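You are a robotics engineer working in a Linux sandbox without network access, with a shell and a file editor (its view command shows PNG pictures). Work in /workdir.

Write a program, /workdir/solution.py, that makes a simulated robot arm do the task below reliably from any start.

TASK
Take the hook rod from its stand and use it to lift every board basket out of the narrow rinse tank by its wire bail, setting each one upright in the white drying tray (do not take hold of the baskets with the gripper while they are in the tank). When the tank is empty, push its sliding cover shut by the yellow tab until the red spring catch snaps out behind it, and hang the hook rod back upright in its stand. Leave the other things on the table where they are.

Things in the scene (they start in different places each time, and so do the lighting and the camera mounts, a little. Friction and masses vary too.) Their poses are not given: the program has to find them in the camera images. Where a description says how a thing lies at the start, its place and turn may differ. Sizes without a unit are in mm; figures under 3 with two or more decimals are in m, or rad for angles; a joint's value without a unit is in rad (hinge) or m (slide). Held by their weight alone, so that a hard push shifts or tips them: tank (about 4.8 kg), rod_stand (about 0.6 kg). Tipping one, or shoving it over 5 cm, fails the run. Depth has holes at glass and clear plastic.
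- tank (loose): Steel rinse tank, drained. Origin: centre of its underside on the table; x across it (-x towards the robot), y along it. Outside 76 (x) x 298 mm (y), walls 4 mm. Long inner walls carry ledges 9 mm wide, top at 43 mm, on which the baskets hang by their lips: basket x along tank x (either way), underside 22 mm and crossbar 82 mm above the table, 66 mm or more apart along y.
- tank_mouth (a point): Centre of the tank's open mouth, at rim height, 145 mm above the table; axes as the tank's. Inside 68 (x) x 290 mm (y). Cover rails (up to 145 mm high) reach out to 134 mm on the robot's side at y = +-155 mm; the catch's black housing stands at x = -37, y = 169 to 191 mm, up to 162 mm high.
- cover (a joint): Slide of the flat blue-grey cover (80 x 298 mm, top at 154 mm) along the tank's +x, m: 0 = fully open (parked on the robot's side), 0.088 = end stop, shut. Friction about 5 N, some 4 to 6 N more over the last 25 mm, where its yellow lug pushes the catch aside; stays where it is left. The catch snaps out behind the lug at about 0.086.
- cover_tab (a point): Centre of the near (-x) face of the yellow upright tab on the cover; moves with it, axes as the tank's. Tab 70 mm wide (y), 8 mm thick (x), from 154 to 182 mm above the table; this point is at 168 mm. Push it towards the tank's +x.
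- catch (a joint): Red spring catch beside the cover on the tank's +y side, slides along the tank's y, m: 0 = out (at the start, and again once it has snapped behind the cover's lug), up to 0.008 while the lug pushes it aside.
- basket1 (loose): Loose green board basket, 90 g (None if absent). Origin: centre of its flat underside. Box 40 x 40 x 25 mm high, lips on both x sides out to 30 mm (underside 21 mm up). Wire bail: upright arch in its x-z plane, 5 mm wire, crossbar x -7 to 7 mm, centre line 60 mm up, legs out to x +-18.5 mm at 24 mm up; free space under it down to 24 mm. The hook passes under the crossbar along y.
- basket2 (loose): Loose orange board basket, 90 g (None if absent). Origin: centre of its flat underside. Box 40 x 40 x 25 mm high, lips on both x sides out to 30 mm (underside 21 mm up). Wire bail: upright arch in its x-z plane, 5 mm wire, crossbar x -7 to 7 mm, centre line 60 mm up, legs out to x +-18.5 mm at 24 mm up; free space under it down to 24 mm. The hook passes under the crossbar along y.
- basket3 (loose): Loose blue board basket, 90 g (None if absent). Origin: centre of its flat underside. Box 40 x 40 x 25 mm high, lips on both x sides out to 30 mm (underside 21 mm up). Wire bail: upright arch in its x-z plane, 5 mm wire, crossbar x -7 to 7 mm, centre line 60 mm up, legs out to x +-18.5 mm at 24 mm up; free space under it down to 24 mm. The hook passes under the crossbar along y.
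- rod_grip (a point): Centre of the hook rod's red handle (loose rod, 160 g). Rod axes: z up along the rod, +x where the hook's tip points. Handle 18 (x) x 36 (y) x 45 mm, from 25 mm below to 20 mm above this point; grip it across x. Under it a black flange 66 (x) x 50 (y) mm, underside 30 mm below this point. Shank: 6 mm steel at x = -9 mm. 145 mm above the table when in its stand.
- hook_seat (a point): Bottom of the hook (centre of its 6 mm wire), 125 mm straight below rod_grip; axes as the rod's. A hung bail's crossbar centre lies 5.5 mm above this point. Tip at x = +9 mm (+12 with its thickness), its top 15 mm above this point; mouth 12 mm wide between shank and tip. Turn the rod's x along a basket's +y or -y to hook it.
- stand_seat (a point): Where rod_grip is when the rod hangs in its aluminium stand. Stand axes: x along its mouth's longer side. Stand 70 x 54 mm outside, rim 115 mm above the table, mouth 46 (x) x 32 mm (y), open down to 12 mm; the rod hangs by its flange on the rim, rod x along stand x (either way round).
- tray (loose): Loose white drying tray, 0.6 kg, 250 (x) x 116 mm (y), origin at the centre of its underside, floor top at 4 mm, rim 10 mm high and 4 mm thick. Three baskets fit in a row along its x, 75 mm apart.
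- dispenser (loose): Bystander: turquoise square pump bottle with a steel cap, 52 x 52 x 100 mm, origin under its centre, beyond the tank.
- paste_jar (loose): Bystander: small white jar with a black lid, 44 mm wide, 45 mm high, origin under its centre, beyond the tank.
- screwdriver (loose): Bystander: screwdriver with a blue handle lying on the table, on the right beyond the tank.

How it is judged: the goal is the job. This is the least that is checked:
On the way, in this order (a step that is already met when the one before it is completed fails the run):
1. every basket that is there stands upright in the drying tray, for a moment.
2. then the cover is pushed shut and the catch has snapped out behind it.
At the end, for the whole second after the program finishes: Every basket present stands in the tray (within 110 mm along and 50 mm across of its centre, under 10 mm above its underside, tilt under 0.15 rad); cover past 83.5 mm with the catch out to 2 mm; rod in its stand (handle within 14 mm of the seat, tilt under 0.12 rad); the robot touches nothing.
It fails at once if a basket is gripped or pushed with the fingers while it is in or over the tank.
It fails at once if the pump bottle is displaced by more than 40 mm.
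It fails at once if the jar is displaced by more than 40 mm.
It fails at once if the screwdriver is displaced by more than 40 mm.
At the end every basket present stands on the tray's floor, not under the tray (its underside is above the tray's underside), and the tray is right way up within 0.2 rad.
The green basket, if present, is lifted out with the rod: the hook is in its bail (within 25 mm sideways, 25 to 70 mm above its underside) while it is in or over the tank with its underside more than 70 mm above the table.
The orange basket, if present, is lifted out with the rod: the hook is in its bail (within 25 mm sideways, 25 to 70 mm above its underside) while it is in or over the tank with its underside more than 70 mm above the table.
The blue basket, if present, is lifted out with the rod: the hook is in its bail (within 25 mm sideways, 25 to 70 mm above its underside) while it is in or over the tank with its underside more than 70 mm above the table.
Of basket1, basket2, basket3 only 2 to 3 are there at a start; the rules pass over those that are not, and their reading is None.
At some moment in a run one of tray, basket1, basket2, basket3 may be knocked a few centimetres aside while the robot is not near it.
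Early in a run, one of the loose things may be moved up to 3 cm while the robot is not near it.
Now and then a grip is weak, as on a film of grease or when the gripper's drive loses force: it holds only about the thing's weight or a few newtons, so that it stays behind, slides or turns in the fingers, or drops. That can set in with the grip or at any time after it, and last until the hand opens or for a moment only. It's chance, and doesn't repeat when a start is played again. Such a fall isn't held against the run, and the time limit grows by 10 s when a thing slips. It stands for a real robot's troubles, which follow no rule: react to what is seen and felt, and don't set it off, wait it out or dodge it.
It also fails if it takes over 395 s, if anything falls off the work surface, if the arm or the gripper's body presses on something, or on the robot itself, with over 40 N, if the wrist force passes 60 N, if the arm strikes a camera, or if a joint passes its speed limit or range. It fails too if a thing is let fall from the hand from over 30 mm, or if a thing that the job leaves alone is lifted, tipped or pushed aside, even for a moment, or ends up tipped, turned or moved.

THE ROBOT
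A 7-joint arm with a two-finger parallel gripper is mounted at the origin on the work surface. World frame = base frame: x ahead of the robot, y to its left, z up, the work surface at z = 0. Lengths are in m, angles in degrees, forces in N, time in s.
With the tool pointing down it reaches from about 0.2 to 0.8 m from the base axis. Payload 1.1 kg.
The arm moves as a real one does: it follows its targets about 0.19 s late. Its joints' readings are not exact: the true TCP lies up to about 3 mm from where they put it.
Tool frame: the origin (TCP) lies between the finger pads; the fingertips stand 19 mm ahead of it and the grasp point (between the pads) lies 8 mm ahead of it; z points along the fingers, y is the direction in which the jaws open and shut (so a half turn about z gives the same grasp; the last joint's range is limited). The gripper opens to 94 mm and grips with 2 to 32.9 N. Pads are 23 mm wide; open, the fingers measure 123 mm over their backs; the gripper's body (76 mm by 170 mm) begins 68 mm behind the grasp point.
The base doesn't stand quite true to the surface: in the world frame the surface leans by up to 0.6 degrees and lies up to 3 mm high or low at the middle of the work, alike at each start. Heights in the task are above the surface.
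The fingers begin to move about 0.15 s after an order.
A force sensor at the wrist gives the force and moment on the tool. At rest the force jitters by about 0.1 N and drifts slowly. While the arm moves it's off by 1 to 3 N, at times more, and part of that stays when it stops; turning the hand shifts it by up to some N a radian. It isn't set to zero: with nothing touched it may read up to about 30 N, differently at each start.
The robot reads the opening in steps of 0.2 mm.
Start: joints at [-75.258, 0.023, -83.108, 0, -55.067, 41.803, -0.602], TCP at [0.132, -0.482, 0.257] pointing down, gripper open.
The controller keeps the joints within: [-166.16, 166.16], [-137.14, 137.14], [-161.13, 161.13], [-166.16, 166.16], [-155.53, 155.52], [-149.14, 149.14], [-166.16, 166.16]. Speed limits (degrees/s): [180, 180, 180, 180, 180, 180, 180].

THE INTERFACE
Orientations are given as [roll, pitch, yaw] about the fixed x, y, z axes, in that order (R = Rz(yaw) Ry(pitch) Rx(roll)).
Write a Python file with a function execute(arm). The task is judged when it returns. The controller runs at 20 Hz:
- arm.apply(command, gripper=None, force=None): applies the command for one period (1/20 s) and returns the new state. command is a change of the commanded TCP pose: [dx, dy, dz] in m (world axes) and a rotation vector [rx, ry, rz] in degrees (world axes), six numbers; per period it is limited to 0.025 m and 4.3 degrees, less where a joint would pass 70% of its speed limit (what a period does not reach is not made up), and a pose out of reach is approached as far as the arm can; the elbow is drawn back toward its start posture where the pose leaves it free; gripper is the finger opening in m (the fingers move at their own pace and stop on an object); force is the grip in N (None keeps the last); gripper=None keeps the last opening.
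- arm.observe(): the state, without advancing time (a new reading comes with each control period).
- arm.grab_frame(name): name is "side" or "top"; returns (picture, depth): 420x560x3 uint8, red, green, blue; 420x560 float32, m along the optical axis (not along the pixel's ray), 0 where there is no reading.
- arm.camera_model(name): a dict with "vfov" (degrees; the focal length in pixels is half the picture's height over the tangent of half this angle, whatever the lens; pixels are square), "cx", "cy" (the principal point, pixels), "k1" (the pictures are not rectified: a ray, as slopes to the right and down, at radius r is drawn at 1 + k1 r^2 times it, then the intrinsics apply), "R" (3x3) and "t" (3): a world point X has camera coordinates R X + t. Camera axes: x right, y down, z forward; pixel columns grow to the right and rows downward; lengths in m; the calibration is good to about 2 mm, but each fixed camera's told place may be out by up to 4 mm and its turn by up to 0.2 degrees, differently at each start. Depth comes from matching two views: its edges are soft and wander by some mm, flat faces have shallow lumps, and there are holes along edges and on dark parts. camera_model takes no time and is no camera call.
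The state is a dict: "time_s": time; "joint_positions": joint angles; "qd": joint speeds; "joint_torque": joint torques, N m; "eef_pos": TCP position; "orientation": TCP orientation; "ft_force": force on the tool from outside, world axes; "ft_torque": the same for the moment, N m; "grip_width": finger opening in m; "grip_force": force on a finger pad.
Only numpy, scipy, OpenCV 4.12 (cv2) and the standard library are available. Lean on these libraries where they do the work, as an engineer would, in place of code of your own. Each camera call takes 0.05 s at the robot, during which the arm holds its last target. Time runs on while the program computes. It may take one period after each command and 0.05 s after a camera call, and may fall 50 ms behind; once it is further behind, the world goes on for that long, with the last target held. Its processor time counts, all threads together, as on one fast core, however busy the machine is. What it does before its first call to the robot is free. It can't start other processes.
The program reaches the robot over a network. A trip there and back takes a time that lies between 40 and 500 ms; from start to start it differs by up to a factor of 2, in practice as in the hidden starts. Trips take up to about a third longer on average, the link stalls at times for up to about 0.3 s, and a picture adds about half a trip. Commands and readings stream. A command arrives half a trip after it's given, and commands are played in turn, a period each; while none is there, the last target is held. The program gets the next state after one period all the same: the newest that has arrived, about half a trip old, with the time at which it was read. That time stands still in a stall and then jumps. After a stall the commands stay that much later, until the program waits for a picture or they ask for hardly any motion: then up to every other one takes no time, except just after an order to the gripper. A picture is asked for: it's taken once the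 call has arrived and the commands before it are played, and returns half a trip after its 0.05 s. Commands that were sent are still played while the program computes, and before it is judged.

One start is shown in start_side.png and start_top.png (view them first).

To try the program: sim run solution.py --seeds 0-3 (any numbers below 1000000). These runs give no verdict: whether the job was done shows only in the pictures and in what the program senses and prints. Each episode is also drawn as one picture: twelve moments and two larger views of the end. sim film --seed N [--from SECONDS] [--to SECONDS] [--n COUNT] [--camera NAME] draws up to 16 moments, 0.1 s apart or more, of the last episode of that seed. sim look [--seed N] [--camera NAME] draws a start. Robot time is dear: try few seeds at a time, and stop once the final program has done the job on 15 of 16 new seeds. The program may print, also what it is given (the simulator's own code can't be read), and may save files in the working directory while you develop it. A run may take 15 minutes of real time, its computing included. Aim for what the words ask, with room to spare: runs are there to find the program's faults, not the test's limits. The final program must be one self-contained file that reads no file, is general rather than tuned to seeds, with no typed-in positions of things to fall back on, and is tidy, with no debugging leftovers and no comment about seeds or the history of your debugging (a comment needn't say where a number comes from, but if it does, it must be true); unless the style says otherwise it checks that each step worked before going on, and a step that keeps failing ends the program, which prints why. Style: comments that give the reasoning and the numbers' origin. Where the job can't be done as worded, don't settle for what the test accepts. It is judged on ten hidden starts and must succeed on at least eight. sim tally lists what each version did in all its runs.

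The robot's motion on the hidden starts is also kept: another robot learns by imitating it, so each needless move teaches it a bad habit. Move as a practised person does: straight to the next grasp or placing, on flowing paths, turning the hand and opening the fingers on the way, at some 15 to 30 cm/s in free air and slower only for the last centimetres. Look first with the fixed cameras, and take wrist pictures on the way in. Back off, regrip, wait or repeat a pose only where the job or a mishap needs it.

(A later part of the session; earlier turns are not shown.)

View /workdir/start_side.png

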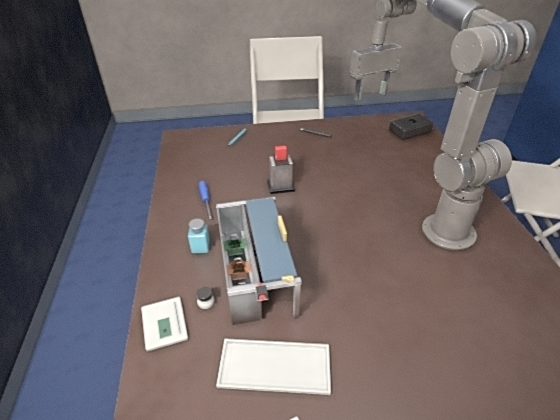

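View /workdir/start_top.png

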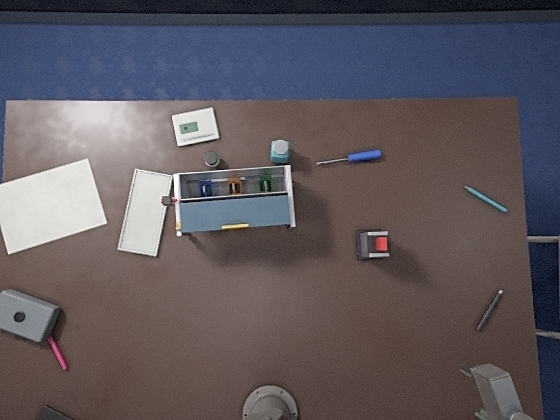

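```bash
cd /workdir; cat > p1.py <<'E'
"""Empty the rinse tank with the hook rod, latch its cover and hang the rod back.

All poses are in a table frame (z = 0 on the surface), fitted to the first depth
pictures. A thing's pose is (x, y, yaw); the hand's is (x, y, z, yaw, tilt).
Sizes without a stated origin are those of the task description.

The hook has about 5 mm of room in a bail, less than the cameras' absolute error.
It works because rod and baskets are measured by the same cameras and the rod is
gripped where they say it is: the error they have in common drops out.
"""
import itertools

import cv2
import numpy as np
from scipy import ndimage
from scipy.optimize import least_squares, minimize
from scipy.spatial.transform import Rotation

cv2.setNumThreads(1)  # processor time is robot time, and threads only add to it
MM = 1e-3
UP = np.array([0.0, 0.0, 1.0])
COLOURS = ("green", "orange", "blue")


class Failed(Exception):
    """The job cannot go on."""


class Dropped(Exception):
    """The fingers have closed on nothing."""


# ---------------------------------------------------------------- geometry

def rot_z(a):
    return np.array([[np.cos(a), -np.sin(a), 0], [np.sin(a), np.cos(a), 0], [0, 0, 1]])


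def wrap(a, period=2 * np.pi):
    return (a + period / 2) % period - period / 2


def place(pose, points):
    """Points of a thing standing at pose (x, y, yaw), in the table frame."""
    return np.asarray(points, float) @ rot_z(pose[2]).T + [pose[0], pose[1], 0]


def local(pose, points):
    """The inverse of place, for x and y only."""
    return (np.asarray(points)[..., :2] - pose[:2]) @ rot_z(pose[2])[:2, :2]


def box(xs, ys, zs):
    """Corners, in m, of a box whose faces are given in mm."""
    return np.array(list(itertools.product(xs, ys, zs)), float) * MM


def grid(xs, ys, z):
    return np.stack(np.broadcast_arrays(xs[:, None], ys[None, :], z), -1)


def peak(values, positions):
    """Place of the maximum, refined by a parabola through its neighbours."""
    i = int(np.clip(np.argmax(values), 1, len(values) - 2))
    a, b, c = values[i - 1:i + 2]
    shift = np.clip(0.5 * (a - c) / min(a - 2 * b + c, -1e-9), -1, 1)
    return positions[i] + shift * (positions[1] - positions[0])


def hand_at(xy, z, yaw, tilt=0.0):
    return np.array([xy[0], xy[1], z, yaw, tilt])


def hand_rotation(pose):
    """Fingers down, turned by yaw, then tilted about the axis of the jaws."""
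    return Rotation.from_euler("ZXY", [pose[3], np.pi, pose[4]])


def jaw_axis(yaw):
    return np.array([np.sin(yaw), -np.cos(yaw)])


def easy_yaw(yaw, xy, period=np.pi):
    """The equivalent hand yaw that keeps the last joint nearest mid-range at xy."""
    middle = np.pi + np.arctan2(xy[1], xy[0])
    return middle + wrap(yaw - middle, period)


COVER_TOP = box((-40, 40), (-149, 149), (154,))
TRAY_TOP = box((-125, 125), (-58, 58), (10,))
HANDLE = box((-9, 9), (-18, 18), (-25, 20))
FLANGE = box((-33, 33), (-25, 25), (-30, -25))
WIRE = np.array([[-9, 0, -30], [-9, 0, -120], [-4, 0, -125], [4, 0, -125], [9, 0, -120], [9, 0, -113]]) * MM
BASKET_BOX = box((-20, 20), (-20, 20), (0, 25))
BASKET_LIPS = box((-30, 30), (-16, 16), (21, 25))  # their width is read from the pictures
BASKET = np.vstack([BASKET_BOX, BASKET_LIPS])
SEAT = 0.145  # height of rod_grip in the stand


# ---------------------------------------------------------------- cameras

def lookup(image, uv):
    return cv2.remap(image, uv.astype(np.float32), None, cv2.INTER_LINEAR, borderMode=cv2.BORDER_REPLICATE)


class Camera:
    def __init__(self, model):
        self.R, self.t = np.array(model["R"]), np.array(model["t"])
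        self.k1 = model["k1"]
        self.centre = np.array([model["cx"], model["cy"]])
        self.focal = 210 / np.tan(np.radians(model["vfov"]) / 2)
        drawn = (np.dstack(np.meshgrid(np.arange(560.0), np.arange(420.0))) - self.centre) / self.focal
        slopes = drawn
        for _ in range(4):
            slopes = drawn / (1 + self.k1 * (slopes ** 2).sum(-1, keepdims=True))
        self.rays = np.dstack([slopes, np.ones((420, 560))]).astype(np.float32)
        self.depth_scale = 1.0

    @property
    def eye(self):
        return -self.t @ self.R

    def project(self, points):
        x, y, z = np.moveaxis(points @ self.R.T + self.t, -1, 0)
        gain = self.focal / z * (1 + self.k1 * (x * x + y * y) / (z * z))
        return np.stack([x * gain, y * gain], -1) + self.centre

    def cloud(self, depth):
        d = np.where(depth > 0, depth * np.float32(self.depth_scale), np.float32("nan"))
        return (self.rays * d[..., None] - self.t.astype(np.float32)) @ self.R.astype(np.float32)

    def on_level(self, mask, z):
        """Where the masked pixels' rays meet height z: sharper than the depth is."""
        rays = self.rays[mask] @ self.R
        return self.eye + rays * ((z - self.eye[2]) / rays[:, 2:])


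class View:
    """One picture with its depth."""

    def __init__(self, cam, picture, depth):
        self.cam, self.picture = cam, picture
        self.r, self.g, self.b = cv2.split(picture.astype(np.float32))
        self.value = np.maximum(np.maximum(self.r, self.g), self.b)
        self.points = cam.cloud(depth)
        self.height = np.ascontiguousarray(self.points[..., 2])

    def sample(self, image, points):
        return lookup(image, self.cam.project(points))

    def hidden(self, points):
        """Share of the points behind the arm, the only thing over 0.2 m high."""
        return np.mean(self.sample(self.height, np.reshape(points, (1, -1, 3))) > 0.2)

    def colour(self, name):
        """How far each pixel leans to the named colour, in grey levels."""
        r, g, b = self.r, self.g, self.b
        if name == "green":
            return g - np.maximum(r, b)
        if name == "blue":  # the cover and the bottle have more green in them
            return b - np.maximum(r, g) - np.maximum(g - r - 0.5 * (b - g), 0)
        if name == "orange":  # the table is paler, the handle has no more green than blue
            return np.minimum(r - g, 3 * (g - b)) - 0.1 * r
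        return r - g - 2 * np.maximum(g - b, 0) - 0.1 * r


def table_plane(cam, depth):
    """(a, b, c) of z = a x + b y + c, fitted over the middle of the work."""
    p = cam.cloud(depth)[::3, ::3].reshape(-1, 3).astype(float)
    p = p[(abs(p[:, 0] - 0.5) < 0.3) & (abs(p[:, 1]) < 0.5) & (abs(p[:, 2]) < 0.03)]
    A = np.c_[p[:, :2], np.ones(len(p))]
    keep = np.ones(len(p), bool)
    for _ in range(5):
        plane = np.linalg.lstsq(A[keep], p[keep, 2], rcond=None)[0]
        off = p[:, 2] - A @ plane
        keep = abs(off) < 2.5 * off[keep].std()
    return plane


def align_cameras(cams, frames):
    """Move both cameras into the table frame; returns its (rotation, origin).

    Their errors are independent, so they meet halfway: in height and lean on the
    table, sideways on the cover, which both see well.
    """
    planes = [table_plane(cam, depth) for cam, (_, depth) in zip(cams, frames)]
    mean = np.mean(planes, 0)
    lean, origin = Rotation.from_rotvec([mean[1], -mean[0], 0]), mean[2] * UP
    for cam, plane in zip(cams, planes):
        cam.t = cam.t + cam.R @ origin
        cam.R = cam.R @ lean.as_matrix()
        cam.depth_scale = cam.eye[2] / (cam.eye[2] - (plane - mean) @ [0.5, 0, 1])
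    covers = [find_cover(View(cam, *frame)) for cam, frame in zip(cams, frames)]
    if any(cover is None for cover in covers):
        raise Failed("the tank's cover is not to be seen")
    for cam, cover in zip(cams, covers):
        cam.t = cam.t - cam.R @ np.r_[(np.mean(covers, 0) - cover)[:2], 0]
    return lean, origin


# ---------------------------------------------------------------- finding things

def largest_blob(mask, least):
    count, labels, stats, _ = cv2.connectedComponentsWithStats(mask.astype(np.uint8))
    if count < 2 or stats[1:, cv2.CC_STAT_AREA].max() < least:
        return None
    return labels == 1 + np.argmax(stats[1:, cv2.CC_STAT_AREA])


def outline_points(cam, score, corners, reach, contrast):
    """Search across a convex solid's outline for where the score falls most steeply.

    Returns the outline points that have such an edge (as mixes of the corners), their
    normals, the edges' pixels, and the number of points tried.
    """
    uv = cam.project(corners)
    hull = cv2.convexHull(uv.astype(np.float32), returnPoints=False).ravel()
    unit = np.eye(len(uv))
    mix, normals = [], []
    for i, j in zip(hull, np.roll(hull, -1)):
        edge = uv[j] - uv[i]
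        length = np.hypot(*edge)
        if length > 4:  # blur rounds the corners, so stay 1.5 pixels off them
            s = np.linspace(1.5 / length, 1 - 1.5 / length, int(min(length - 2, 40)))[:, None]
            mix.append((1 - s) * unit[i] + s * unit[j])
            normals.append(np.tile([edge[1] / length, -edge[0] / length], (len(s), 1)))
    mix, normals = np.vstack(mix), np.vstack(normals)
    start = cam.project(mix @ corners)
    steps = np.arange(-reach, reach + 0.01, 0.25)
    line = start[:, None] + steps[None, :, None] * normals[:, None]
    fall = lookup(score, line - normals[:, None]) - lookup(score, line + normals[:, None])
    weight = np.maximum(fall - 0.7 * fall.max(1, keepdims=True), 0) + 1e-9
    found = start + normals * (weight @ steps / weight.sum(1))[:, None]
    good = fall.max(1) > contrast
    return mix[good], normals[good], found[good], len(mix)


def fit_outline(sights, solid, guess, contrast):
    """Pose of an upright solid from (camera, score picture) pairs, and the share of
    its outline that was found within a pixel."""
    pose = np.array(guess, float)
    for reach in (4, 2, 2):
        edges = [(cam, *outline_points(cam, score, place(pose, solid), reach, contrast)) for cam, score in sights]

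        def misfit(p):
            return np.concatenate([((cam.project(mix @ place(p, solid)) - found) * normals).sum(1)
                                   for cam, mix, normals, found, _ in edges])

        if len(misfit(pose)) < 12:
            return pose, 0.0
        pose = least_squares(misfit, pose, loss="soft_l1", f_scale=0.3, x_scale=[MM, MM, 0.02], max_nfev=6).x
    return pose, np.sum(abs(misfit(pose)) < 1) / sum(e[-1] for e in edges)


def find_cover(view):
    blue = view.b - view.r
    blob = largest_blob((blue > 0.13 * view.value) & (abs(view.height - 0.154) < 0.02), 600)
    if blob is None:
        return None
    (x, y), (w, h), turn = cv2.minAreaRect(view.cam.on_level(blob, 0.154)[:, :2].astype(np.float32))
    yaw = wrap(np.radians(turn + (90 if w > h else 0)), np.pi)  # the tank's -x faces the robot
    pose, share = fit_outline([(view.cam, blue)], COVER_TOP, [x, y, yaw], 7)
    return pose if share > 0.6 else None


def find_tank(top, cover):
    """The cover gives y and yaw, but starts up to a centimetre from fully open: x comes
    from the far wall's top, a bright line 36 mm from the tank's middle."""
    xs = np.arange(90, 140, 0.5) * MM
    profile = np.median(top.sample(top.g, place(cover, grid(xs, np.linspace(-0.13, 0.13, 60), 0.145))), 1)
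    ridge = profile[10:-10] - (profile[:-20] + profile[20:]) / 2
    return np.r_[place(cover, [peak(ridge, xs[10:-10]) - 0.036, 0, 0])[:2], cover[2]]


def find_knob(side, tank):
    """The red knob on the catch's outer end, which faces the side camera: (x, y) in the
    tank's frame, taken as lying at the cover's height."""
    flat = grid(np.arange(-60, 0.0) * MM, np.arange(175, 235.0) * MM, 0.154)
    red = side.sample(side.colour("red"), place(tank, flat))
    if red.max() < 25:
        return None
    weight = np.maximum(red - 0.5 * red.max(), 0)
    return np.tensordot(weight, flat[..., :2], 2) / weight.sum()


def find_hanging_rod(views):
    """Pose of the rod's handle at the stand's height; its yaw holds either way round."""
    first = views[0]
    blob = largest_blob((first.colour("red") > 35) & (abs(first.height - SEAT) < 0.04), 50)
    if blob is None:
        return None
    x, y, _ = first.cam.on_level(blob, SEAT).mean(0)
    sights = [(v.cam, v.r - v.g) for v in views]
    pose, share = max((fit_outline(sights, HANDLE + SEAT * UP, [x, y, a], 12) for a in np.radians([0, 45, 90, 135])),
                      key=lambda fit: fit[1])
    return pose if share > 0.5 else None


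def find_stand(view, near):
    """Pose of the empty stand, by matching its bright rim around the dark mouth."""
    cell, span = 2 * MM, 20
    x, y = np.meshgrid(np.arange(-42, 43, 2), np.arange(-34, 35, 2), indexing="ij")
    rim = ((abs(x) < 35) & (abs(y) < 27) & ((abs(x) > 23) | (abs(y) > 16))).astype(np.float32)
    flat = grid(*[(np.arange(n + 2 * span) - span - n // 2) * cell for n in rim.shape], 0.115)
    yaws = np.radians(np.arange(-95, 96, 5))
    scores = np.array([cv2.matchTemplate(view.sample(view.b, place([*near[:2], yaw], flat)),
                                         ndimage.gaussian_filter(rim, 0.8), cv2.TM_CCOEFF_NORMED) for yaw in yaws])
    k, i, j = np.unravel_index(np.argmax(scores), scores.shape)
    shifts = np.arange(-span, span + 1) * cell
    middle = place([*near[:2], yaws[k]], [peak(scores[k, :, j], shifts), peak(scores[k, i], shifts), 0])
    return np.r_[middle[:2], peak(scores.max((1, 2)), yaws)] if scores.max() > 0.65 else None


def find_tray(top, near=None):
    """Pose of the tray, anywhere or near its last pose.

    There are other white things about, so what is scored is a step up in whiteness
    along all four sides of a 250 x 116 mm rectangle lying low.
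    """
    cell = 4 * MM
    white = np.log(np.minimum(top.g, top.b) + 10)
    low = 1 - cv2.dilate((top.height > 0.06).astype(np.float32), np.ones((5, 5)))
    if near is None:
        centre, span, reach, yaws = (0.5, 0), 0.65, 0.55, np.radians(np.arange(-90, 90, 6))
    else:
        centre, span, reach, yaws = near[:2], 0.22, 0.07, near[2] + np.radians(np.arange(-25, 26, 5))
    xs = np.arange(-span, span, cell)
    layers = top.sample(np.dstack([white, low]), place([*centre, 0], grid(xs, xs, 0.01)))
    in_reach = np.hypot(xs[:, None], xs) < reach
    found = []
    for yaw in yaws:
        turn = cv2.getRotationMatrix2D((span / cell, span / cell), -np.degrees(yaw), 1)
        w, ok = cv2.split(cv2.warpAffine(layers, turn, layers.shape[:2]))
        ends, sides = [cv2.blur(np.clip(np.roll(w, -1, axis) - np.roll(w, 1, axis), -0.2, 0.2) * ok, size)
                       for axis, size in ((0, (29, 1)), (1, (1, 61)))]
        score = np.roll(ends, 31, 0) - np.roll(ends, -31, 0) + np.roll(sides, 14, 1) - np.roll(sides, -15, 1)
        i, j = np.unravel_index(np.argmax(score * in_reach), score.shape)
        found.append((score[i, j], *place([*centre, yaw], [xs[i], xs[j] + cell / 2, 0])[:2], yaw))
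    score, *guess = max(found)
    pose, share = fit_outline([(top.cam, white)], TRAY_TOP, guess, 0.08)
    return pose if score > 0.35 and share > 0.45 else None  # a whole outline scores 0.8


def basket_in_tank(top, tank, name):
    """Pose of the named basket on the tank's ledges, or None."""
    xs, ys = np.arange(-8, 29.0) * MM, np.arange(-150, 151.0) * MM  # the near wall hides the rest
    flat = place(tank, grid(xs, ys, 0.047))
    colour = top.sample(top.colour(name), flat).mean(0)
    filled = ndimage.uniform_filter1d(colour, 41)
    sides = ndimage.correlate1d(colour, np.r_[-np.ones(8), np.ones(8), np.zeros(25), np.ones(8), -np.ones(8)]) / 16
    i = np.argmax(filled + sides)
    height = np.nanmedian(np.r_[top.sample(top.height, flat[:20, max(i - 12, 0):i + 13]).ravel(), 0])
    if filled[i] < 8 or not 0.02 < height < 0.12:  # reflections in the steel are paler and have no height
        return None
    y = peak(filled + sides, ys)
    # Across the tank: the far lip meets the dark inside 16 mm from the basket's middle.
    profile = top.sample(top.value, place(tank, grid(xs, y + np.r_[-12:-5, 6:13] * MM, 0.047))).mean(1)
    offsets = xs[2:-2] - 0.016
    possible = abs(offsets) < 0.0045
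    x = peak((profile[4:] - profile[:-4])[possible], offsets[possible])
    return np.r_[place(tank, [x, y, 0])[:2], tank[2]]


def loose_blob(view, empty, name, least, ceiling=0.12):
    """Pixels of the named colour that were not so in the first picture, where the
    bystanders and the floor already were."""
    was = cv2.dilate((empty.colour(name) > 15).astype(np.uint8), np.ones((3, 3)))
    fresh = (view.colour(name) > 15) & (was == 0) & ~(view.height > ceiling) & ~(view.height < -0.02)
    return largest_blob(cv2.morphologyEx(fresh.astype(np.uint8), cv2.MORPH_CLOSE, np.ones((5, 5))), least)


def basket_outside(top, empty, name):
    """(pose, is it upright) of the named basket on the table or tray, or None."""
    blob = loose_blob(top, empty, name, 90)
    if blob is None:
        return None
    (x, y), (w, h), turn = cv2.minAreaRect(top.cam.on_level(blob, 0.018)[:, :2].astype(np.float32))
    sights = [(top.cam, np.maximum(top.colour(name), 0))]
    pose, share = max((fit_outline(sights, BASKET + 0.004 * UP, [x, y, np.radians(turn + a)], 6) for a in (0, 90)),
                      key=lambda fit: fit[1])
    if top.hidden(place(pose, BASKET * 1.2)) > 0:
        return None
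    inside, lips = [np.median(top.sample(top.value, place(pose, grid(xs * MM, np.arange(-10, 11, 2) * MM, 0.029))))
                    for xs in (np.arange(-12, 13, 2), np.r_[-27:-19:2, 21:28:2])]
    print('    outside',name,pose.round(4),round(share,2),round(inside/lips,2))
    return pose, share > 0.6 and inside < 0.75 * lips


def basket_on_hook(side, hook):
    """Colour of the basket hanging under this point, or None."""
    close = np.linalg.norm(side.points - (hook - 0.04 * UP), axis=2) < 0.06
    counts = [np.sum(close & (side.colour(name) > 20)) for name in COLOURS]
    print('    on hook',counts)
    return COLOURS[np.argmax(counts)] if max(counts) > 25 else None


def rod_in_hand(side, empty, grip, axes, tilt_axis, tilts):
    """Match the flange's lower outline and the wire to what has changed since the first
    picture; bare steel is too like the table to be found in one picture alone.

    grip and axes are where the rod should be. Returns rows of (score, slide along the
    rod, shift to the camera's right, tilt) for each pose tried.
    """
    zoom, half, pad = 2, np.array([40, 48]), 28
    corner = np.round(side.cam.project(grip - 0.075 * axes[:, 2])) - half
    window = np.dstack(np.meshgrid(*[np.arange(2 * n) for n in half])) + corner
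    change = np.log((lookup(side.picture, window) + np.float32(25)) / (lookup(empty.picture, window) + np.float32(25)))
    change -= np.median(change, 1, keepdims=True)  # wide shadows drop out
    seen = np.tanh(np.linalg.norm(change - 0.6 * change.mean(2, keepdims=True), axis=2) / 0.15)
    seen = cv2.warpAffine(seen, np.float32([[zoom, 0, pad], [0, zoom, pad]]), tuple(2 * (zoom * half + pad)),
                          borderMode=cv2.BORDER_REPLICATE)

    def pixels(points):
        return (side.cam.project(points) - corner) * zoom

    per_metre = (pixels(grip + np.array([-axes[:, 2], side.cam.R[0]]) * MM) - pixels(grip)) / MM
    moves = np.dstack(np.meshgrid(*[np.arange(-pad, pad + 1)] * 2)) @ np.linalg.inv(per_metre)
    possible = (moves[..., 0] > -0.012) & (abs(moves[..., 1]) < 0.012)
    fits = []
    for tilt in np.radians(tilts):
        turned = Rotation.from_rotvec(tilt * tilt_axis).as_matrix() @ axes
        flange, wire = [np.int32(pixels(grip + part @ turned.T) * 8) for part in (FLANGE, WIRE)]
        shape = np.zeros(2 * zoom * half[::-1], np.float32)
        cv2.fillConvexPoly(shape, cv2.convexHull(flange), 1.0, shift=3)
        cv2.polylines(shape, [wire], False, 1.0, 2 * zoom, shift=3)
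        outline = shape - cv2.GaussianBlur(shape, None, 2 * zoom)
        outline[:int(flange[:, 1].mean() / 8)] = 0  # the fingers stand in front of the upper half
        outline -= abs(outline) * outline.sum() / abs(outline).sum()
        score = cv2.matchTemplate(seen, outline, cv2.TM_CCORR)[possible] / np.maximum(outline, 0).sum()
        fits.append(np.c_[score, moves[possible], np.full(len(score), tilt)])
    return np.vstack(fits)
E
cat > p2.py <<'E'


# ---------------------------------------------------------------- the arm

PERIOD = 0.05
FAST, CARRY, NEAR, FINE = 0.27, 0.2, 0.08, 0.05  # m/s
TURN_RATE = 1.2  # rad/s, under the controller's 4.3 degrees a period
FULL_GRIP = 32.9


class Hand:
    """Streams smooth paths, given in the table frame, and watches the grip."""

    def __init__(self, arm, lean, origin):
        self.arm, self.lean, self.origin = arm, lean, origin
        self.state = arm.observe()
        self.resync()
        self.holding = False
        self.weakened = False  # the pad force has fallen since this flag was cleared
        self.was_firm = True

    def rotation(self):
        return self.lean.inv() * Rotation.from_euler("xyz", self.state["orientation"], degrees=True)

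    def pose(self):
        R = self.rotation().as_matrix()
        return np.r_[self.lean.inv().apply(self.state["eef_pos"] - self.origin),
                     np.arctan2(R[0, 1], -R[1, 1]) % (2 * np.pi), np.arctan2(R[2, 0], -R[2, 2])]

    def resync(self):
        """Commands are changes of pose: count them from where the arm rests."""
        self.target, self.turn = self.pose(), self.rotation()

    def force(self):
        return np.array(self.state["ft_force"])

    def firm(self):
        return self.state["grip_force"] > 0.6 * FULL_GRIP

    def feel(self, state):
        self.state = state
        if self.holding:
            if state["grip_width"] < 0.012:  # the handle is 18 mm at its thinnest
                self.holding = False
                raise Dropped
            self.weakened |= self.was_firm and not self.firm()
            self.was_firm = self.firm()

    def step(self, pose, gripper=None, force=None):
        turn = hand_rotation(pose)
        command = np.r_[self.lean.apply(pose[:3] - self.target[:3]),
                        self.lean.apply((turn * self.turn.inv()).as_rotvec(degrees=True))]
        self.target, self.turn = np.array(pose), turn
        self.feel(self.arm.apply(command, gripper, force))

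    def move(self, legs, gripper=None, stop=None):
        """Follow (pose, speed) legs; False if stop() ended the move early.

        A 0.45 s smoothing window makes starts and stops gentle and rounds each corner
        by about a twentieth of a second's travel, so slow corners stay sharp.
        """
        poses, times = [self.target], [0.0]
        for pose, speed in legs:
            way = pose - poses[-1]
            times.append(times[-1] + max(np.linalg.norm(way[:3]) / speed, np.linalg.norm(way[3:]) / TURN_RATE, 1e-3))
            poses.append(pose)
        clock = np.arange(-7, times[-1] / PERIOD + 9) * PERIOD
        window = np.hanning(11)[1:-1] / 5
        for pose in np.transpose([np.convolve(np.interp(clock, times, c), window, "valid") for c in np.transpose(poses)]):
            self.step(pose, gripper)
            gripper = None
            if stop is not None and stop():
                return False
        return True

    def wait(self, seconds, gripper=None, force=None, until=None):
        for _ in range(round(seconds / PERIOD)):
            self.step(self.target, gripper, force)
            gripper = force = None
            if until is not None and until():
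                break

    def grip(self):
        """Close the fingers; True if they have met something."""
        self.wait(0.1)  # with the fingers' own delay, this lets the lagging arm arrive
        self.wait(2.5, 0.0, FULL_GRIP, lambda: self.state["grip_force"] > 2 or self.state["grip_width"] < 0.01)
        self.wait(0.1)
        self.holding = self.state["grip_width"] > 0.012
        self.weakened, self.was_firm = False, True
        return self.holding

    def release(self, opening):
        self.holding = False
        self.wait(0.1)
        self.wait(2.5, opening, until=lambda: self.state["grip_width"] > opening - 0.02)


# ---------------------------------------------------------------- the job

GRIP_ABOVE = 0.002  # TCP above rod_grip: the fingertips stay 8 mm off the flange
ROD_REACH = 0.125 + GRIP_ABOVE  # TCP to hook seat
CLEAR = 0.205  # anything carried passes the tallest thing, the 182 mm tab, at this height
HANGING = 0.0545  # hook seat above a hung basket's underside
THREAD = 0.035  # the same while threading: midway between box (28 mm) and crossbar (42.5 mm)
BEFORE = 0.025  # seat short of the crossbar while the hook goes down: 10 mm to spare
BEYOND = 0.004  # seat past the crossbar when the shank touches it
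OPENING = 0.05  # clears the handle by 16 mm a side
TRIES = 4


class Job:
    def __init__(self, arm):
        self.arm = arm
        self.cams = [Camera(arm.camera_model(name)) for name in ("top", "side")]
        frames = [arm.grab_frame(name) for name in ("top", "side")]
        lean, origin = align_cameras(self.cams, frames)
        self.hand = Hand(arm, lean, origin)
        self.top, self.side = self.empty_top, self.empty_side = [View(c, *f) for c, f in zip(self.cams, frames)]
        self.cover = find_cover(self.top)
        self.tank = find_tank(self.top, self.cover)
        self.knob = find_knob(self.side, self.tank)
        self.tray = find_tray(self.top)
        self.stand = self.grasp = None
        self.shut = self.pushed = False
        self.baskets = {}  # colour: (where it is, pose)
        for name in COLOURS:
            pose = basket_in_tank(self.top, self.tank, name)
            if pose is not None:
                self.baskets[name] = ("tank", pose)
        if self.tray is None or self.knob is None or not self.baskets:
            raise Failed("the tray, the catch or the baskets are not to be seen")
        self.facing = 1  # whether the hook's tip points along or against the jaw axis
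        self.slide = self.shift = self.tilt = 0.0  # of the rod in the fingers
        self.loose = False  # the grip is not to be trusted until the rod has been re-seated
        self.tries = {}

    def attempt(self, what, most=TRIES):
        self.tries[what] = self.tries.get(what, 0) + 1
        if self.tries[what] > most:
            raise Failed(f"could not {what} in {most} tries")
        print(f"{self.hand.state['time_s']:5.1f} s: {what}")

    def named(self, *places):
        return [name for name, (where, _) in self.baskets.items() if where in places]

    # ---- looking

    def look(self, top=True):
        """The top camera goes first: the arm settles meanwhile, and only the side
        camera has to see the rod."""
        if top:
            self.top = View(self.cams[0], *self.arm.grab_frame("top"))
        self.side = View(self.cams[1], *self.arm.grab_frame("side"))
        self.hand.feel(self.arm.observe())

    def survey(self):
        """Bring the poses up to date; what the arm hides keeps its last pose."""
        cover = None if self.pushed or self.top.hidden(place(self.cover, COVER_TOP)) else find_cover(self.top)
        if cover is not None and np.linalg.norm(cover - self.cover) > 0.002:
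            self.cover, self.tank = cover, find_tank(self.top, cover)
            self.knob = find_knob(self.side, self.tank)
        tray = find_tray(self.top, self.tray)
        if tray is not None:
            self.tray = tray
        hung = basket_on_hook(self.side, self.hand.pose()[:3] - (ROD_REACH + self.slide) * UP) if self.hand.holding else None
        for name, (where, pose) in self.baskets.items():
            if name == hung:
                self.baskets[name] = ("hook", pose)
            elif not self.shut and (seen := basket_in_tank(self.top, self.tank, name)) is not None:
                self.baskets[name] = ("tank", seen)
            elif (seen := basket_outside(self.top, self.empty_top, name)) is not None:
                corners = abs(local(self.tray, place(seen[0], BASKET_BOX)))
                inside = np.all(corners < [0.124, 0.057])  # the rim's inner faces and 3 mm of error
                self.baskets[name] = ("toppled" if not seen[1] else "tray" if inside else "table", seen[0])
            elif where == "hook" or not self.top.hidden(place(pose, BASKET * 1.5)):
                self.baskets[name] = ("lost", pose)
        print('   ',f3(self.tank),tray is not None,f3(self.tray),{n:(w,f3(p).tolist()) for n,(w,p) in self.baskets.items()})

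    def rod_fits(self, facing, tilts):
        pose = self.hand.pose()
        R = hand_rotation(pose).as_matrix()
        axes = R @ [[0, facing, 0], [facing, 0, 0], [0, 0, -1]]
        return rod_in_hand(self.side, self.empty_side, pose[:3] + GRIP_ABOVE * R[:, 2], axes, R[:, 1], tilts)

    def check_rod(self):
        """Has the rod moved in the fingers? Unmoved, the match wanders by some 3 mm."""
        fits = self.rod_fits(self.facing, range(-24, 25, 3))
        best = fits[np.argmax(fits[:, 0])]
        unmoved = fits[(abs(fits[:, 1]) < 0.005) & (fits[:, 3] == 0)]
        usual = unmoved[np.argmax(unmoved[:, 0])]
        moved = best[0] > max(usual[0] + 0.06, 0.18)
        _, self.slide, shift, self.tilt = best if moved else usual * [1, 0, 1, 0]
        # Only a shift along the pads is the rod's own, and its first mm is noise.
        along_pads = self.side.cam.R[0, :2] @ rot_z(self.hand.target[3])[:2, 0]
        self.shift = (shift - np.clip(shift, -MM, MM)) * along_pads if abs(along_pads) > 0.85 else self.shift
        self.loose |= moved or not self.hand.firm()
        self.hand.weakened = False
        print('    rod',(best*[1,1e3,1e3,57.3]).round(2),(usual*[1,1e3,1e3,57.3]).round(2),moved)

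    def take_stock(self):
        self.look()
        if self.hand.holding:
            self.check_rod()
        self.survey()

    # ---- moving the rod

    def hook_at(self, xy, z, yaw, ahead=0.0):
        """Hand pose that holds the rod upright with its seat at xy, z, then moved ahead
        the way its tip points."""
        pose = hand_at(np.add(xy[:2], ahead * self.facing * jaw_axis(yaw)), z + 0.125, yaw, -self.tilt)
        pose[:3] += self.slide * UP - hand_rotation(pose).apply([self.shift, 0, GRIP_ABOVE])
        return pose

    def rise(self, z):
        """The leg, if one is needed, that takes the hand straight up to z."""
        pose = self.hand.target.copy()
        pose[2], needed = z, z > pose[2] + 0.01
        return [(pose, CARRY)] if needed else []

    def unless_weakened(self, height):
        """A stop for a descent to be broken off if the grip has weakened, unless the
        hook has been below this height: then it is safer to finish the stroke."""
        lowest = [np.inf]

        def stop():
            lowest[0] = min(lowest[0], self.hand.target[2] - ROD_REACH)
            return self.hand.weakened and lowest[0] > height
        return stop

    def fetch_rod(self, rod):
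        self.attempt("take the rod", 8)
        hand = self.hand
        yaw = easy_yaw(rod[2] + np.pi / 2, rod)
        if np.linalg.norm(hand.target[:2] - rod[:2]) > 0.05:
            hand.move(self.rise(0.25) + [(hand_at(rod, 0.27, yaw), FAST), (hand_at(rod, 0.24, yaw), CARRY)], OPENING)
            self.look(top=False)  # the stand may have been moved on the way here
            again = find_hanging_rod([self.side])
            if again is not None and np.linalg.norm(again[:2] - rod[:2]) > 0.006:
                rod, yaw = again, easy_yaw(again[2] + np.pi / 2, again)
        self.grasp = hand_at(rod, SEAT + GRIP_ABOVE, yaw)
        hand.move([(hand_at(rod, hand.target[2], yaw), CARRY), (hand_at(rod, 0.175, yaw), CARRY), (self.grasp, NEAR)], OPENING)
        self.slide = self.shift = self.tilt = 0.0
        self.loose = False

        # The hook's direction is hidden in the stand. On the way to the tank the hand
        # turns 60 degrees from the side camera's line of sight to show it in profile.
        spot = place(self.tank, [-0.14, 0.22 * np.sign(local(self.tank, rod)[1]), 0])
        lift = [(hand_at(rod, 0.16, yaw), FINE), (hand_at(rod, 0.29, yaw), CARRY), (self.profile_pose(spot, yaw), FAST)]
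        while not (hand.grip() and (hand.move(lift, stop=lambda: hand.weakened and hand.target[2] < 0.26))):
            print('weak at grip',hand.state['time_s'],hand.state['grip_force'])
            if not hand.holding:
                raise Dropped
            self.attempt("take the rod", 8)
            self.seat_rod([], self.grasp)
        self.look()
        if not self.read_facing(0.04):  # against the plain blue cover the wire shows best
            hand.move([(self.profile_pose(place(self.tank, [-0.085, 0.08, 0]), hand.target[3]), FAST)])
            self.look(top=False)
            self.read_facing(0)
        self.check_rod()
        self.survey()
        if abs(wrap(yaw - self.tank[2], np.pi)) > np.pi / 4:
            # Gripped a quarter turn from how it is used, the cameras' error does not
            # drop out, and only a look along the jaws shows how far.
            hand.move([(hand_at(spot, hand.target[2], np.pi + self.tank[2]), FAST)])
            self.take_stock()

    def profile_pose(self, xy, yaw):
        sight = self.side.cam.eye[:2] - xy[:2]
        edge_on = easy_yaw(np.arctan2(sight[1], sight[0]) + np.pi / 2, xy)
        off = yaw - edge_on
        return hand_at(xy, CLEAR + ROD_REACH, edge_on + np.copysign(np.clip(abs(off), np.pi / 3, np.pi / 2), off))

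    def read_facing(self, margin):
        forward, backward = [self.rod_fits(facing, [0])[:, 0].max() for facing in (1, -1)]
        self.facing = 1 if forward > backward else -1
        print('    facing',round(forward,3),round(backward,3))
        return abs(forward - backward) > margin

    def seat_rod(self, approach, seated):
        """Lower the rod onto the stand's rim and let go. The last stretch is made with a
        light grip, so that a flange arriving early slides the handle up the pads."""
        hand = self.hand
        hand.move(approach)
        hand.holding = False
        hand.wait(PERIOD, force=10)
        hand.move([(seated + [0, 0, 0.015, 0, 0], 0.15), (seated, FINE)] if hand.target[2] > seated[2] + 0.015 else [(seated, FINE)])
        hand.release(OPENING)

    def hang_rod(self, xy, yaw):
        hand = self.hand
        before = hand.force()
        over = self.rise(CLEAR + ROD_REACH + self.slide) + [(self.hook_at(xy, CLEAR - 0.02, yaw), FAST),
                                                (self.hook_at(xy, 0.125, yaw), CARRY), (self.hook_at(xy, 0.10, yaw), NEAR)]
        self.seat_rod(over, self.hook_at(xy, SEAT - 0.125 + 0.002, yaw))
        hand.move([(hand_at(xy, 0.25, yaw), CARRY)])
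        self.take_stock()

    def lift_basket(self, name):
        self.attempt(f"hook the {name} basket")
        where, pose = self.baskets[name]
        floor = 0.022 if where == "tank" else 0.003
        yaw = easy_yaw(pose[2], pose)
        slot, slot_yaw = self.free_slot(name)
        low = floor + THREAD
        if self.hand.move(self.rise(CLEAR + ROD_REACH) + [
            (self.hook_at(pose, CLEAR, yaw, -BEFORE), FAST),
            (self.hook_at(pose, low + 0.04, yaw, -BEFORE), CARRY),
            (self.hook_at(pose, low, yaw, -BEFORE), NEAR),
            (self.hook_at(pose, low, yaw, BEYOND), FINE),
            (self.hook_at(pose, low + 0.03, yaw, BEYOND), FINE),
            (self.hook_at(pose, CLEAR + HANGING, yaw), 0.15),
            (self.hook_at(slot, CLEAR + HANGING, slot_yaw), CARRY),
        ], stop=self.unless_weakened(low + 0.03)) is False:
            self.hand.move(self.rise(CLEAR + ROD_REACH))
        self.take_stock()

    def free_slot(self, name):
        """Where in the tray the named basket goes: (xy, hand yaw).

        The end places are filled first, 80 mm out, which leaves room between them even
        if a basket is knocked; the lips need 60 mm.
        """
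        tray = np.r_[self.tray[:2], wrap(self.tray[2], np.pi)]
        others = np.array([local(tray, self.baskets[n][1]) for n in self.named("tray", "placed") if n != name]).reshape(-1, 2)
        row = [0.08, -0.08, 0.0] if len(self.baskets) > 2 else [0.045, -0.045]
        spots = grid(np.arange(-90, 91, 5) * MM, np.arange(-24, 25, 4) * MM, 0).reshape(-1, 3)
        gap = np.max(abs(spots[:, None, :2] - others) - [0.06, 0.05], 2).min(1, initial=0.012)
        detour = np.min([np.linalg.norm(spots - [x, 0, 0], axis=1) + 0.001 * i for i, x in enumerate(row)], 0)
        return place(tray, spots[np.argmax(gap - 0.1 * detour)]), np.pi + tray[2]

    def set_down(self, name):
        self.attempt(f"set the {name} basket down")
        slot, yaw = self.free_slot(name)
        low = 0.004 + THREAD
        back = -BEFORE - 0.005
        if self.named("tank") or self.loose:
            onward = [(self.hook_at(slot, CLEAR, yaw, back), FAST)]
        else:
            onward = [(self.hook_at(slot, CLEAR, yaw, back), FAST), (self.at_tab(-0.015, CLEAR), FAST)]
        if self.hand.move([
            (self.hook_at(slot, self.hand.target[2] - ROD_REACH - self.slide, yaw), CARRY),
            (self.hook_at(slot, low + 0.045, yaw), CARRY),
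            (self.hook_at(slot, low, yaw), 0.06),
            (self.hook_at(slot, low, yaw, back), 0.06),
            (self.hook_at(slot, low + 0.02, yaw, back), NEAR),
        ] + onward, stop=self.unless_weakened(low + 0.045)):
            self.baskets[name] = ("placed", np.r_[slot[:2], yaw])
        self.take_stock()

    def at_tab(self, travel, hook_height=0.168 - 0.0975):
        """Hand pose with the flange's end on the middle of the tab, the cover this far
        on from where it is. The jaws lie along the push, so the pads' faces take it."""
        xy = place(self.tank, [local(self.tank, self.cover)[0] + travel - 0.040 - 0.033, 0, 0])
        side = np.sign(local(self.tank, self.grasp)[1])
        return self.hook_at(xy, hook_height, np.pi + self.tank[2] + side * np.pi / 2)

    def shut_cover(self):
        self.attempt("shut the cover")
        hand = self.hand
        self.pushed = True
        way = -local(self.tank, self.cover)[0]
        print('push',hand.state['time_s'],way)
        hand.move(self.rise(CLEAR + ROD_REACH) + [(self.at_tab(-0.015, CLEAR), FAST), (self.at_tab(-0.015), CARRY),
                   (self.at_tab(way - 0.035), FINE), (self.at_tab(way - 0.005), 0.02), (self.at_tab(way + 0.002), 0.01)])
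        hand.wait(0.3)
        self.look()
        cover, knob = find_cover(self.side), find_knob(self.side, self.tank)
        print('   ', cover is not None and local(self.tank, cover) * 1e3, (knob - self.knob) * 1e3)
        self.shut = True
        self.stand = find_stand(self.top, self.grasp)
        hand.move([(self.at_tab(way - 0.02), NEAR), (self.at_tab(way - 0.02, CLEAR), CARRY)])

    def next_step(self):
        """Do what is needed next; False once nothing is."""
        waiting = self.named("tank") or self.named("table")
        if self.named("toppled", "lost"):
            raise Failed("a basket is lost")
        elif not self.hand.holding:
            rod = find_hanging_rod([self.top, self.side]) if self.grasp is None else find_hanging_rod([self.side])
            if rod is None:
                raise Failed("the rod is lost")
            if self.shut and not waiting:
                return False
            self.fetch_rod(rod)
        elif self.named("hook"):
            self.set_down(self.named("hook")[0])
        elif self.loose:
            self.attempt("re-seat the rod")
            self.hang_rod(self.grasp, self.grasp[3])
        elif waiting:
            self.lift_basket(min(waiting, key=lambda n: np.linalg.norm(self.baskets[n][1][:2] - self.hand.target[:2])))
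        elif not self.shut:
            self.shut_cover()
        else:
            self.attempt("hang the rod")
            self.hang_rod(self.stand, self.hand.target[3] + wrap(self.stand[2] + np.pi / 2 - self.hand.target[3], np.pi))
        return True


def execute(arm):
    try:
        job = Job(arm)
        while job.next_step():
            pass
        print("Done: baskets in the tray, cover latched, rod in its stand.")
    except Failed as why:
        print(f"Stopped: {why}.")
E
cat > dev.py <<'E'

f3=lambda p:np.round([p[0]*1e3,p[1]*1e3,np.degrees(p[2])],1)
np.set_printoptions(suppress=True,linewidth=200)
_execute=execute
class Rec:
    def __init__(s,arm): s.arm=arm; s.log=[]; s.shots=[]; s.firm=False; s.f=33
    def camera_model(s,n): return s.arm.camera_model(n)
    def observe(s): return s.arm.observe()
    def grab_frame(s,n):
        f=s.arm.grab_frame(n); st=s.arm.observe()
        s.shots.append((n,f,st['time_s'],JOB[0].hand.pose() if hasattr(JOB[0],'hand') else None, JOB[0].hand.target.copy() if hasattr(JOB[0],'hand') else None)); return f
    def apply(s,c,g=None,f=None):
        if f is not None: s.f=f
        if 'SABOTAGE' in globals(): g,f=SABOTAGE(s,JOB[0],g,f)
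        st=s.arm.apply(c,g,f); h=JOB[0].hand
        s.log.append((h.target.copy(),h.pose(),st))
        firm=st['grip_force']>20
        if s.firm and not firm and h.holding: print('!! WEAK',round(st['time_s'],2),round(st['grip_force'],1),h.pose().round(3))
        if firm and not s.firm: print('!! firm',round(st['time_s'],2))
        s.firm=firm
        return st
JOB=[None]
_init=Job.__init__
def _i(s,arm): JOB[0]=s; _init(s,arm)
Job.__init__=_i
def execute(arm):
    import pickle
    r=Rec(arm)
    try: _execute(r)
    except Dropped:
        print('!! DROPPED',JOB[0].hand.state['time_s'],JOB[0].hand.pose().round(3)); h=JOB[0].hand
        h.move([(hand_at(h.target,.35,np.pi),.2),(hand_at([.25,-.15],.35,np.pi),.25)],.05); JOB[0].look()
    finally:
        m={n:arm.camera_model(n) for n in ('top','side')}; J=JOB[0]
        k=int(abs(m['top']['t'][0])*1e6); print('saved',k)
        pickle.dump(dict(models=m,log=r.log,shots=r.shots,cams={n:(c.R,c.t,c.depth_scale) for n,c in zip(m,J.cams)},tank=J.tank),open('/workdir/data/s%d.pkl'%k,'wb'))
E
cat p1.py p2.py dev.py > exp.py; sim run exp.py --seeds 0-3
```

```text
seed 0: ran (35.63 s, 0.68 s of it while the program computed)
  peaks (forces smoothed over 0.04 s; joint_speed as a share of its limit): {'wrist_N': 3.32, 'joint_speed': 0.47}
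  printed:
      1.0 s: take the rod
    !! firm 7.38
        facing 0.199 0.311
        rod [ 0.31 -1.44 -2.4   0.  ] [ 0.31 -1.44 -2.4   0.  ] False
        on hook [np.int64(0), np.int64(0), np.int64(0)]
        [554.5 -93.7  -8.4] True [ 468.6 -338.4  -11.5] {'green': ('tank', [553.0, -89.7, -8.4]), 'orange': ('tank', [540.6, -186.8, -8.4]), 'blue': ('tank', [569.0, 6.8, -8.4])}
     10.7 s: hook the blue basket
        rod [ 0.43  1.58 -1.54  0.  ] [ 0.43  1.58 -1.54  0.  ] False
        on hook [np.int64(0), np.int64(0), np.int64(78)]
        [554.5 -93.7  -8.4] True [ 468.4 -338.1  -11.4] {'green': ('tank', [554.2, -89.6, -8.4]), 'orange': ('tank', [540.5, -187.2, -8.4]), 'blue': ('hook', [569.0, 6.8, -8.4])}
     18.3 s: set the blue basket down
        rod [ 0.35 -0.   -1.55  0.  ] [ 0.35 -0.   -1.55  0.  ] False
        on hook [np.int64(0), np.int64(0), np.int64(0)]
        [554.5 -93.7  -8.4] True [ 468.3 -337.1  -11. ] {'green': ('tank', [554.3, -89.6, -8.4]), 'orange': ('tank', [540.4, -187.4, -8.4]), 'blue': ('placed', [546.8, -353.9, 168.6])}
     22.8 s: hook the orange basket
        rod [ 0.37  0.   -1.52  0.  ] [ 0.37  0.   -1.52  0.  ] False
        on hook [np.int64(0), np.int64(110), np.int64(0)]
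        outside blue [ 0.5488 -0.3577  2.9538] 1.0 0.49
        [554.5 -93.7  -8.4] True [ 468.7 -338.   -11.7] {'green': ('tank', [553.8, -90.0, -8.4]), 'orange': ('hook', [540.4, -187.4, -8.4]), 'blue': ('tray', [548.8, -357.7, 169.2])}
     29.5 s: set the orange basket down
        rod [0.37 0.   0.   0.  ] [0.37 0.   0.   0.  ] False
        on hook [np.int64(0), np.int64(0), np.int64(0)]
        outside blue [ 0.5489 -0.3578  2.9575] 1.0 0.5
        [554.5 -93.7  -8.4] True [ 468.7 -338.   -11.8] {'green': ('tank', [553.8, -90.0, -8.4]), 'orange': ('lost', [390.4, -321.7, 168.3]), 'blue': ('tray', [548.9, -357.8, 169.5])}
    Stopped: a basket is lost.
    saved 19276
seed 1: ran (36.63 s, 0.67 s of it while the program computed)
  peaks (forces smoothed over 0.04 s; joint_speed as a share of its limit): {'wrist_N': 3.16, 'joint_speed': 0.27}
  printed:
      0.8 s: take the rod
    !! firm 7.71
        facing 0.249 0.306
        rod [ 0.31  1.43 -1.03  0.  ] [ 0.31  1.43 -1.03  0.  ] False
        on hook [np.int64(0), np.int64(0), np.int64(0)]
        [647.  -57.7   7.8] True [ 543.8 -408.7    0.8] {'green': ('tank', [645.7, -56.9, 7.8]), 'orange': ('tank', [660.0, -150.9, 7.8]), 'blue': ('tank', [635.9, 33.5, 7.8])}
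     11.2 s: hook the blue basket
        rod [ 0.28  1.6  -1.67  3.  ] [0.25 1.6  1.48 0.  ] False
        on hook [np.int64(0), np.int64(0), np.int64(83)]
        [647.  -57.7   7.8] True [ 543.9 -408.3    1. ] {'green': ('tank', [646.5, -56.6, 7.8]), 'orange': ('tank', [660.7, -150.6, 7.8]), 'blue': ('hook', [635.9, 33.5, 7.8])}
     18.9 s: set the blue basket down
        rod [ 0.31  1.68 -0.1   0.  ] [ 0.31  1.68 -0.1   0.  ] False
        on hook [np.int64(0), np.int64(0), np.int64(0)]
        outside blue [ 0.6234 -0.404   3.1437] 1.0 0.52
        [647.  -57.7   7.8] True [ 543.9 -408.1    1. ] {'green': ('tank', [646.5, -56.6, 7.8]), 'orange': ('tank', [660.8, -150.6, 7.8]), 'blue': ('tray', [623.4, -404.0, 180.1])}
     23.3 s: hook the orange basket
        rod [0.36 1.62 0.04 0.  ] [0.36 1.62 0.04 0.  ] False
        on hook [np.int64(0), np.int64(83), np.int64(0)]
        outside blue [ 0.6233 -0.4042  3.1474] 1.0 0.51
        [647.  -57.7   7.8] True [ 543.8 -408.6    0.8] {'green': ('tank', [645.3, -56.6, 7.8]), 'orange': ('hook', [660.8, -150.6, 7.8]), 'blue': ('tray', [623.3, -404.2, 180.3])}
     30.7 s: set the orange basket down
        rod [0.47 1.69 0.04 0.  ] [0.47 1.69 0.04 0.  ] False
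        on hook [np.int64(0), np.int64(0), np.int64(0)]
        outside blue [ 0.6233 -0.4041  3.1525] 1.0 0.5
        [647.  -57.7   7.8] True [ 543.8 -408.5    0.7] {'green': ('tank', [645.1, -56.9, 7.8]), 'orange': ('lost', [463.8, -409.7, 180.8]), 'blue': ('tray', [623.3, -404.1, 180.6])}
    Stopped: a basket is lost.
    saved 34281
seed 2: ran (54.08 s, 0.72 s of it while the program computed)
  peaks (forces smoothed over 0.04 s; joint_speed as a share of its limit): {'wrist_N': 9.69, 'joint_speed': 0.43}
  printed:
      1.0 s: take the rod
    !! firm 7.6
        facing 0.116 0.194
        rod [ 0.19 -2.87 -1.28  0.  ] [ 0.19 -2.87 -1.28  0.  ] False
        on hook [np.int64(0), np.int64(0), np.int64(0)]
        [627.7 -18.6  -7.1] True [ 425.3 -423.4   -8.1] {'orange': ('tank', [637.0, 71.3, -7.1]), 'blue': ('tank', [629.5, -9.2, -7.1])}
     10.9 s: hook the orange basket
        rod [  0.38 -11.54  -2.24   3.  ] [ 0.36 -0.    1.62  0.  ] False
        on hook [np.int64(0), np.int64(58), np.int64(0)]
        [627.7 -18.6  -7.1] True [ 425.2 -423.3   -8.1] {'orange': ('hook', [637.0, 71.3, -7.1]), 'blue': ('tank', [629.5, -9.1, -7.1])}
     19.4 s: set the orange basket down
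        rod [ 0.44 -0.    1.64  0.  ] [ 0.44 -0.    1.64  0.  ] False
        on hook [np.int64(0), np.int64(0), np.int64(0)]
        [627.7 -18.6  -7.1] True [ 425.3 -423.3   -8.1] {'orange': ('placed', [469.8, -429.7, 171.9]), 'blue': ('tank', [629.4, -9.0, -7.1])}
     23.9 s: hook the blue basket
        rod [ 0.37 -0.    6.47 -3.  ] [ 0.36 -1.65  3.07  0.  ] False
        on hook [np.int64(0), np.int64(0), np.int64(88)]
        outside orange [ 0.4701 -0.4313  2.9312] 1.0 0.39
        [627.7 -18.6  -7.1] True [ 425.2 -423.4   -8.1] {'orange': ('tray', [470.1, -431.3, 167.9]), 'blue': ('hook', [629.4, -9.0, -7.1])}
     33.1 s: set the blue basket down
        rod [ 0.38 -3.03 -5.34  0.  ] [ 0.38 -3.03 -5.34  0.  ] False
        on hook [np.int64(0), np.int64(0), np.int64(0)]
        outside orange [ 0.4701 -0.4312  2.9465] 1.0 0.41
        outside blue [ 0.376  -0.4182  2.942 ] 0.98 0.49
        [627.7 -18.6  -7.1] True [ 425.3 -423.5   -8.1] {'orange': ('tray', [470.1, -431.2, 168.8]), 'blue': ('tray', [376.0, -418.2, 168.6])}
     39.2 s: shut the cover
    push 39.1583 0.0776120882555842
        False [1.88320986 0.06522777]
     46.4 s: hang the rod
        outside orange [ 0.47   -0.4313  2.9357] 1.0 0.4
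        outside blue [ 0.3478 -0.3823  2.9387] 1.0 0.53
        [627.7 -18.6  -7.1] True [ 425.3 -423.4   -8.1] {'orange': ('tray', [470.0, -431.3, 168.2]), 'blue': ('tray', [347.8, -382.3, 168.4])}
    Done: baskets in the tray, cover latched, rod in its stand.
    saved 15001
seed 3: ran (57.2 s, 0.71 s of it while the program computed)
  peaks (forces smoothed over 0.04 s; joint_speed as a share of its limit): {'wrist_N': 11.76, 'joint_speed': 0.45}
  printed:
      1.3 s: take the rod
    !! firm 8.33
        facing 0.237 0.417
        rod [ 0.42  2.84 -2.    0.  ] [ 0.42  2.84 -2.    0.  ] False
        on hook [np.int64(0), np.int64(0), np.int64(0)]
        [653.5 -38.8   1.4] True [ 372.1 -292.8    0.2] {'green': ('tank', [649.6, 50.9, 1.4]), 'blue': ('tank', [653.9, -123.2, 1.4])}
     12.2 s: hook the green basket
        rod [ 0.46 -3.06  1.25  0.  ] [ 0.46 -3.06  1.25  0.  ] False
        on hook [np.int64(126), np.int64(0), np.int64(0)]
        [653.5 -38.8   1.4] True [ 372.  -291.8    0.3] {'green': ('hook', [649.6, 50.9, 1.4]), 'blue': ('tank', [654.8, -123.1, 1.4])}
     20.8 s: set the green basket down
        rod [ 0.42 -4.84  1.13  0.  ] [ 0.42 -4.84  1.13  0.  ] False
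        on hook [np.int64(0), np.int64(0), np.int64(0)]
        [653.5 -38.8   1.4] True [ 372.7 -291.9    0.3] {'green': ('placed', [417.0, -291.5, 180.3]), 'blue': ('tank', [654.3, -123.1, 1.4])}
     25.9 s: hook the blue basket
        rod [ 0.37 -3.08  1.11  0.  ] [ 0.37 -3.08  1.11  0.  ] False
        on hook [np.int64(0), np.int64(0), np.int64(102)]
        outside green [ 0.4124 -0.2933  3.1047] 1.0 0.55
        [653.5 -38.8   1.4] True [ 372.2 -292.2    0. ] {'green': ('tray', [412.4, -293.3, 177.9]), 'blue': ('hook', [654.3, -123.1, 1.4])}
     34.3 s: set the blue basket down
        rod [ 0.3  -3.   -1.48  6.  ] [ 0.28 -3.   -2.78  0.  ] False
        on hook [np.int64(0), np.int64(0), np.int64(0)]
        outside blue [ 0.3134 -0.2602 -0.0101] 1.0 0.53
        [653.5 -38.8   1.4] True [ 371.7 -292.9   -0.4] {'green': ('tray', [412.4, -293.3, 177.9]), 'blue': ('tray', [313.4, -260.2, -0.6])}
     40.9 s: shut the cover
    push 40.85 0.08687649883329869
        [0.67034023 0.66975328] [ 0.43916049 -0.21174544]
     48.7 s: hang the rod
        outside green [ 0.4119 -0.2929  3.0896] 1.0 0.56
        outside blue [ 0.3134 -0.2603 -0.0134] 1.0 0.56
        [653.5 -38.8   1.4] True [ 371.8 -292.2   -0.1] {'green': ('tray', [411.9, -292.9, 177.0]), 'blue': ('tray', [313.4, -260.3, -0.8])}
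    Done: baskets in the tray, cover latched, rod in its stand.
    saved 22265
seed 0 drawn, picture: /workdir/pics/film_15_0.png
seed 1 drawn, picture: /workdir/pics/film_15_1.png
seed 2 drawn, picture: /workdir/pics/film_15_2.png
seed 3 drawn, picture: /workdir/pics/film_15_3.png
4 run
```

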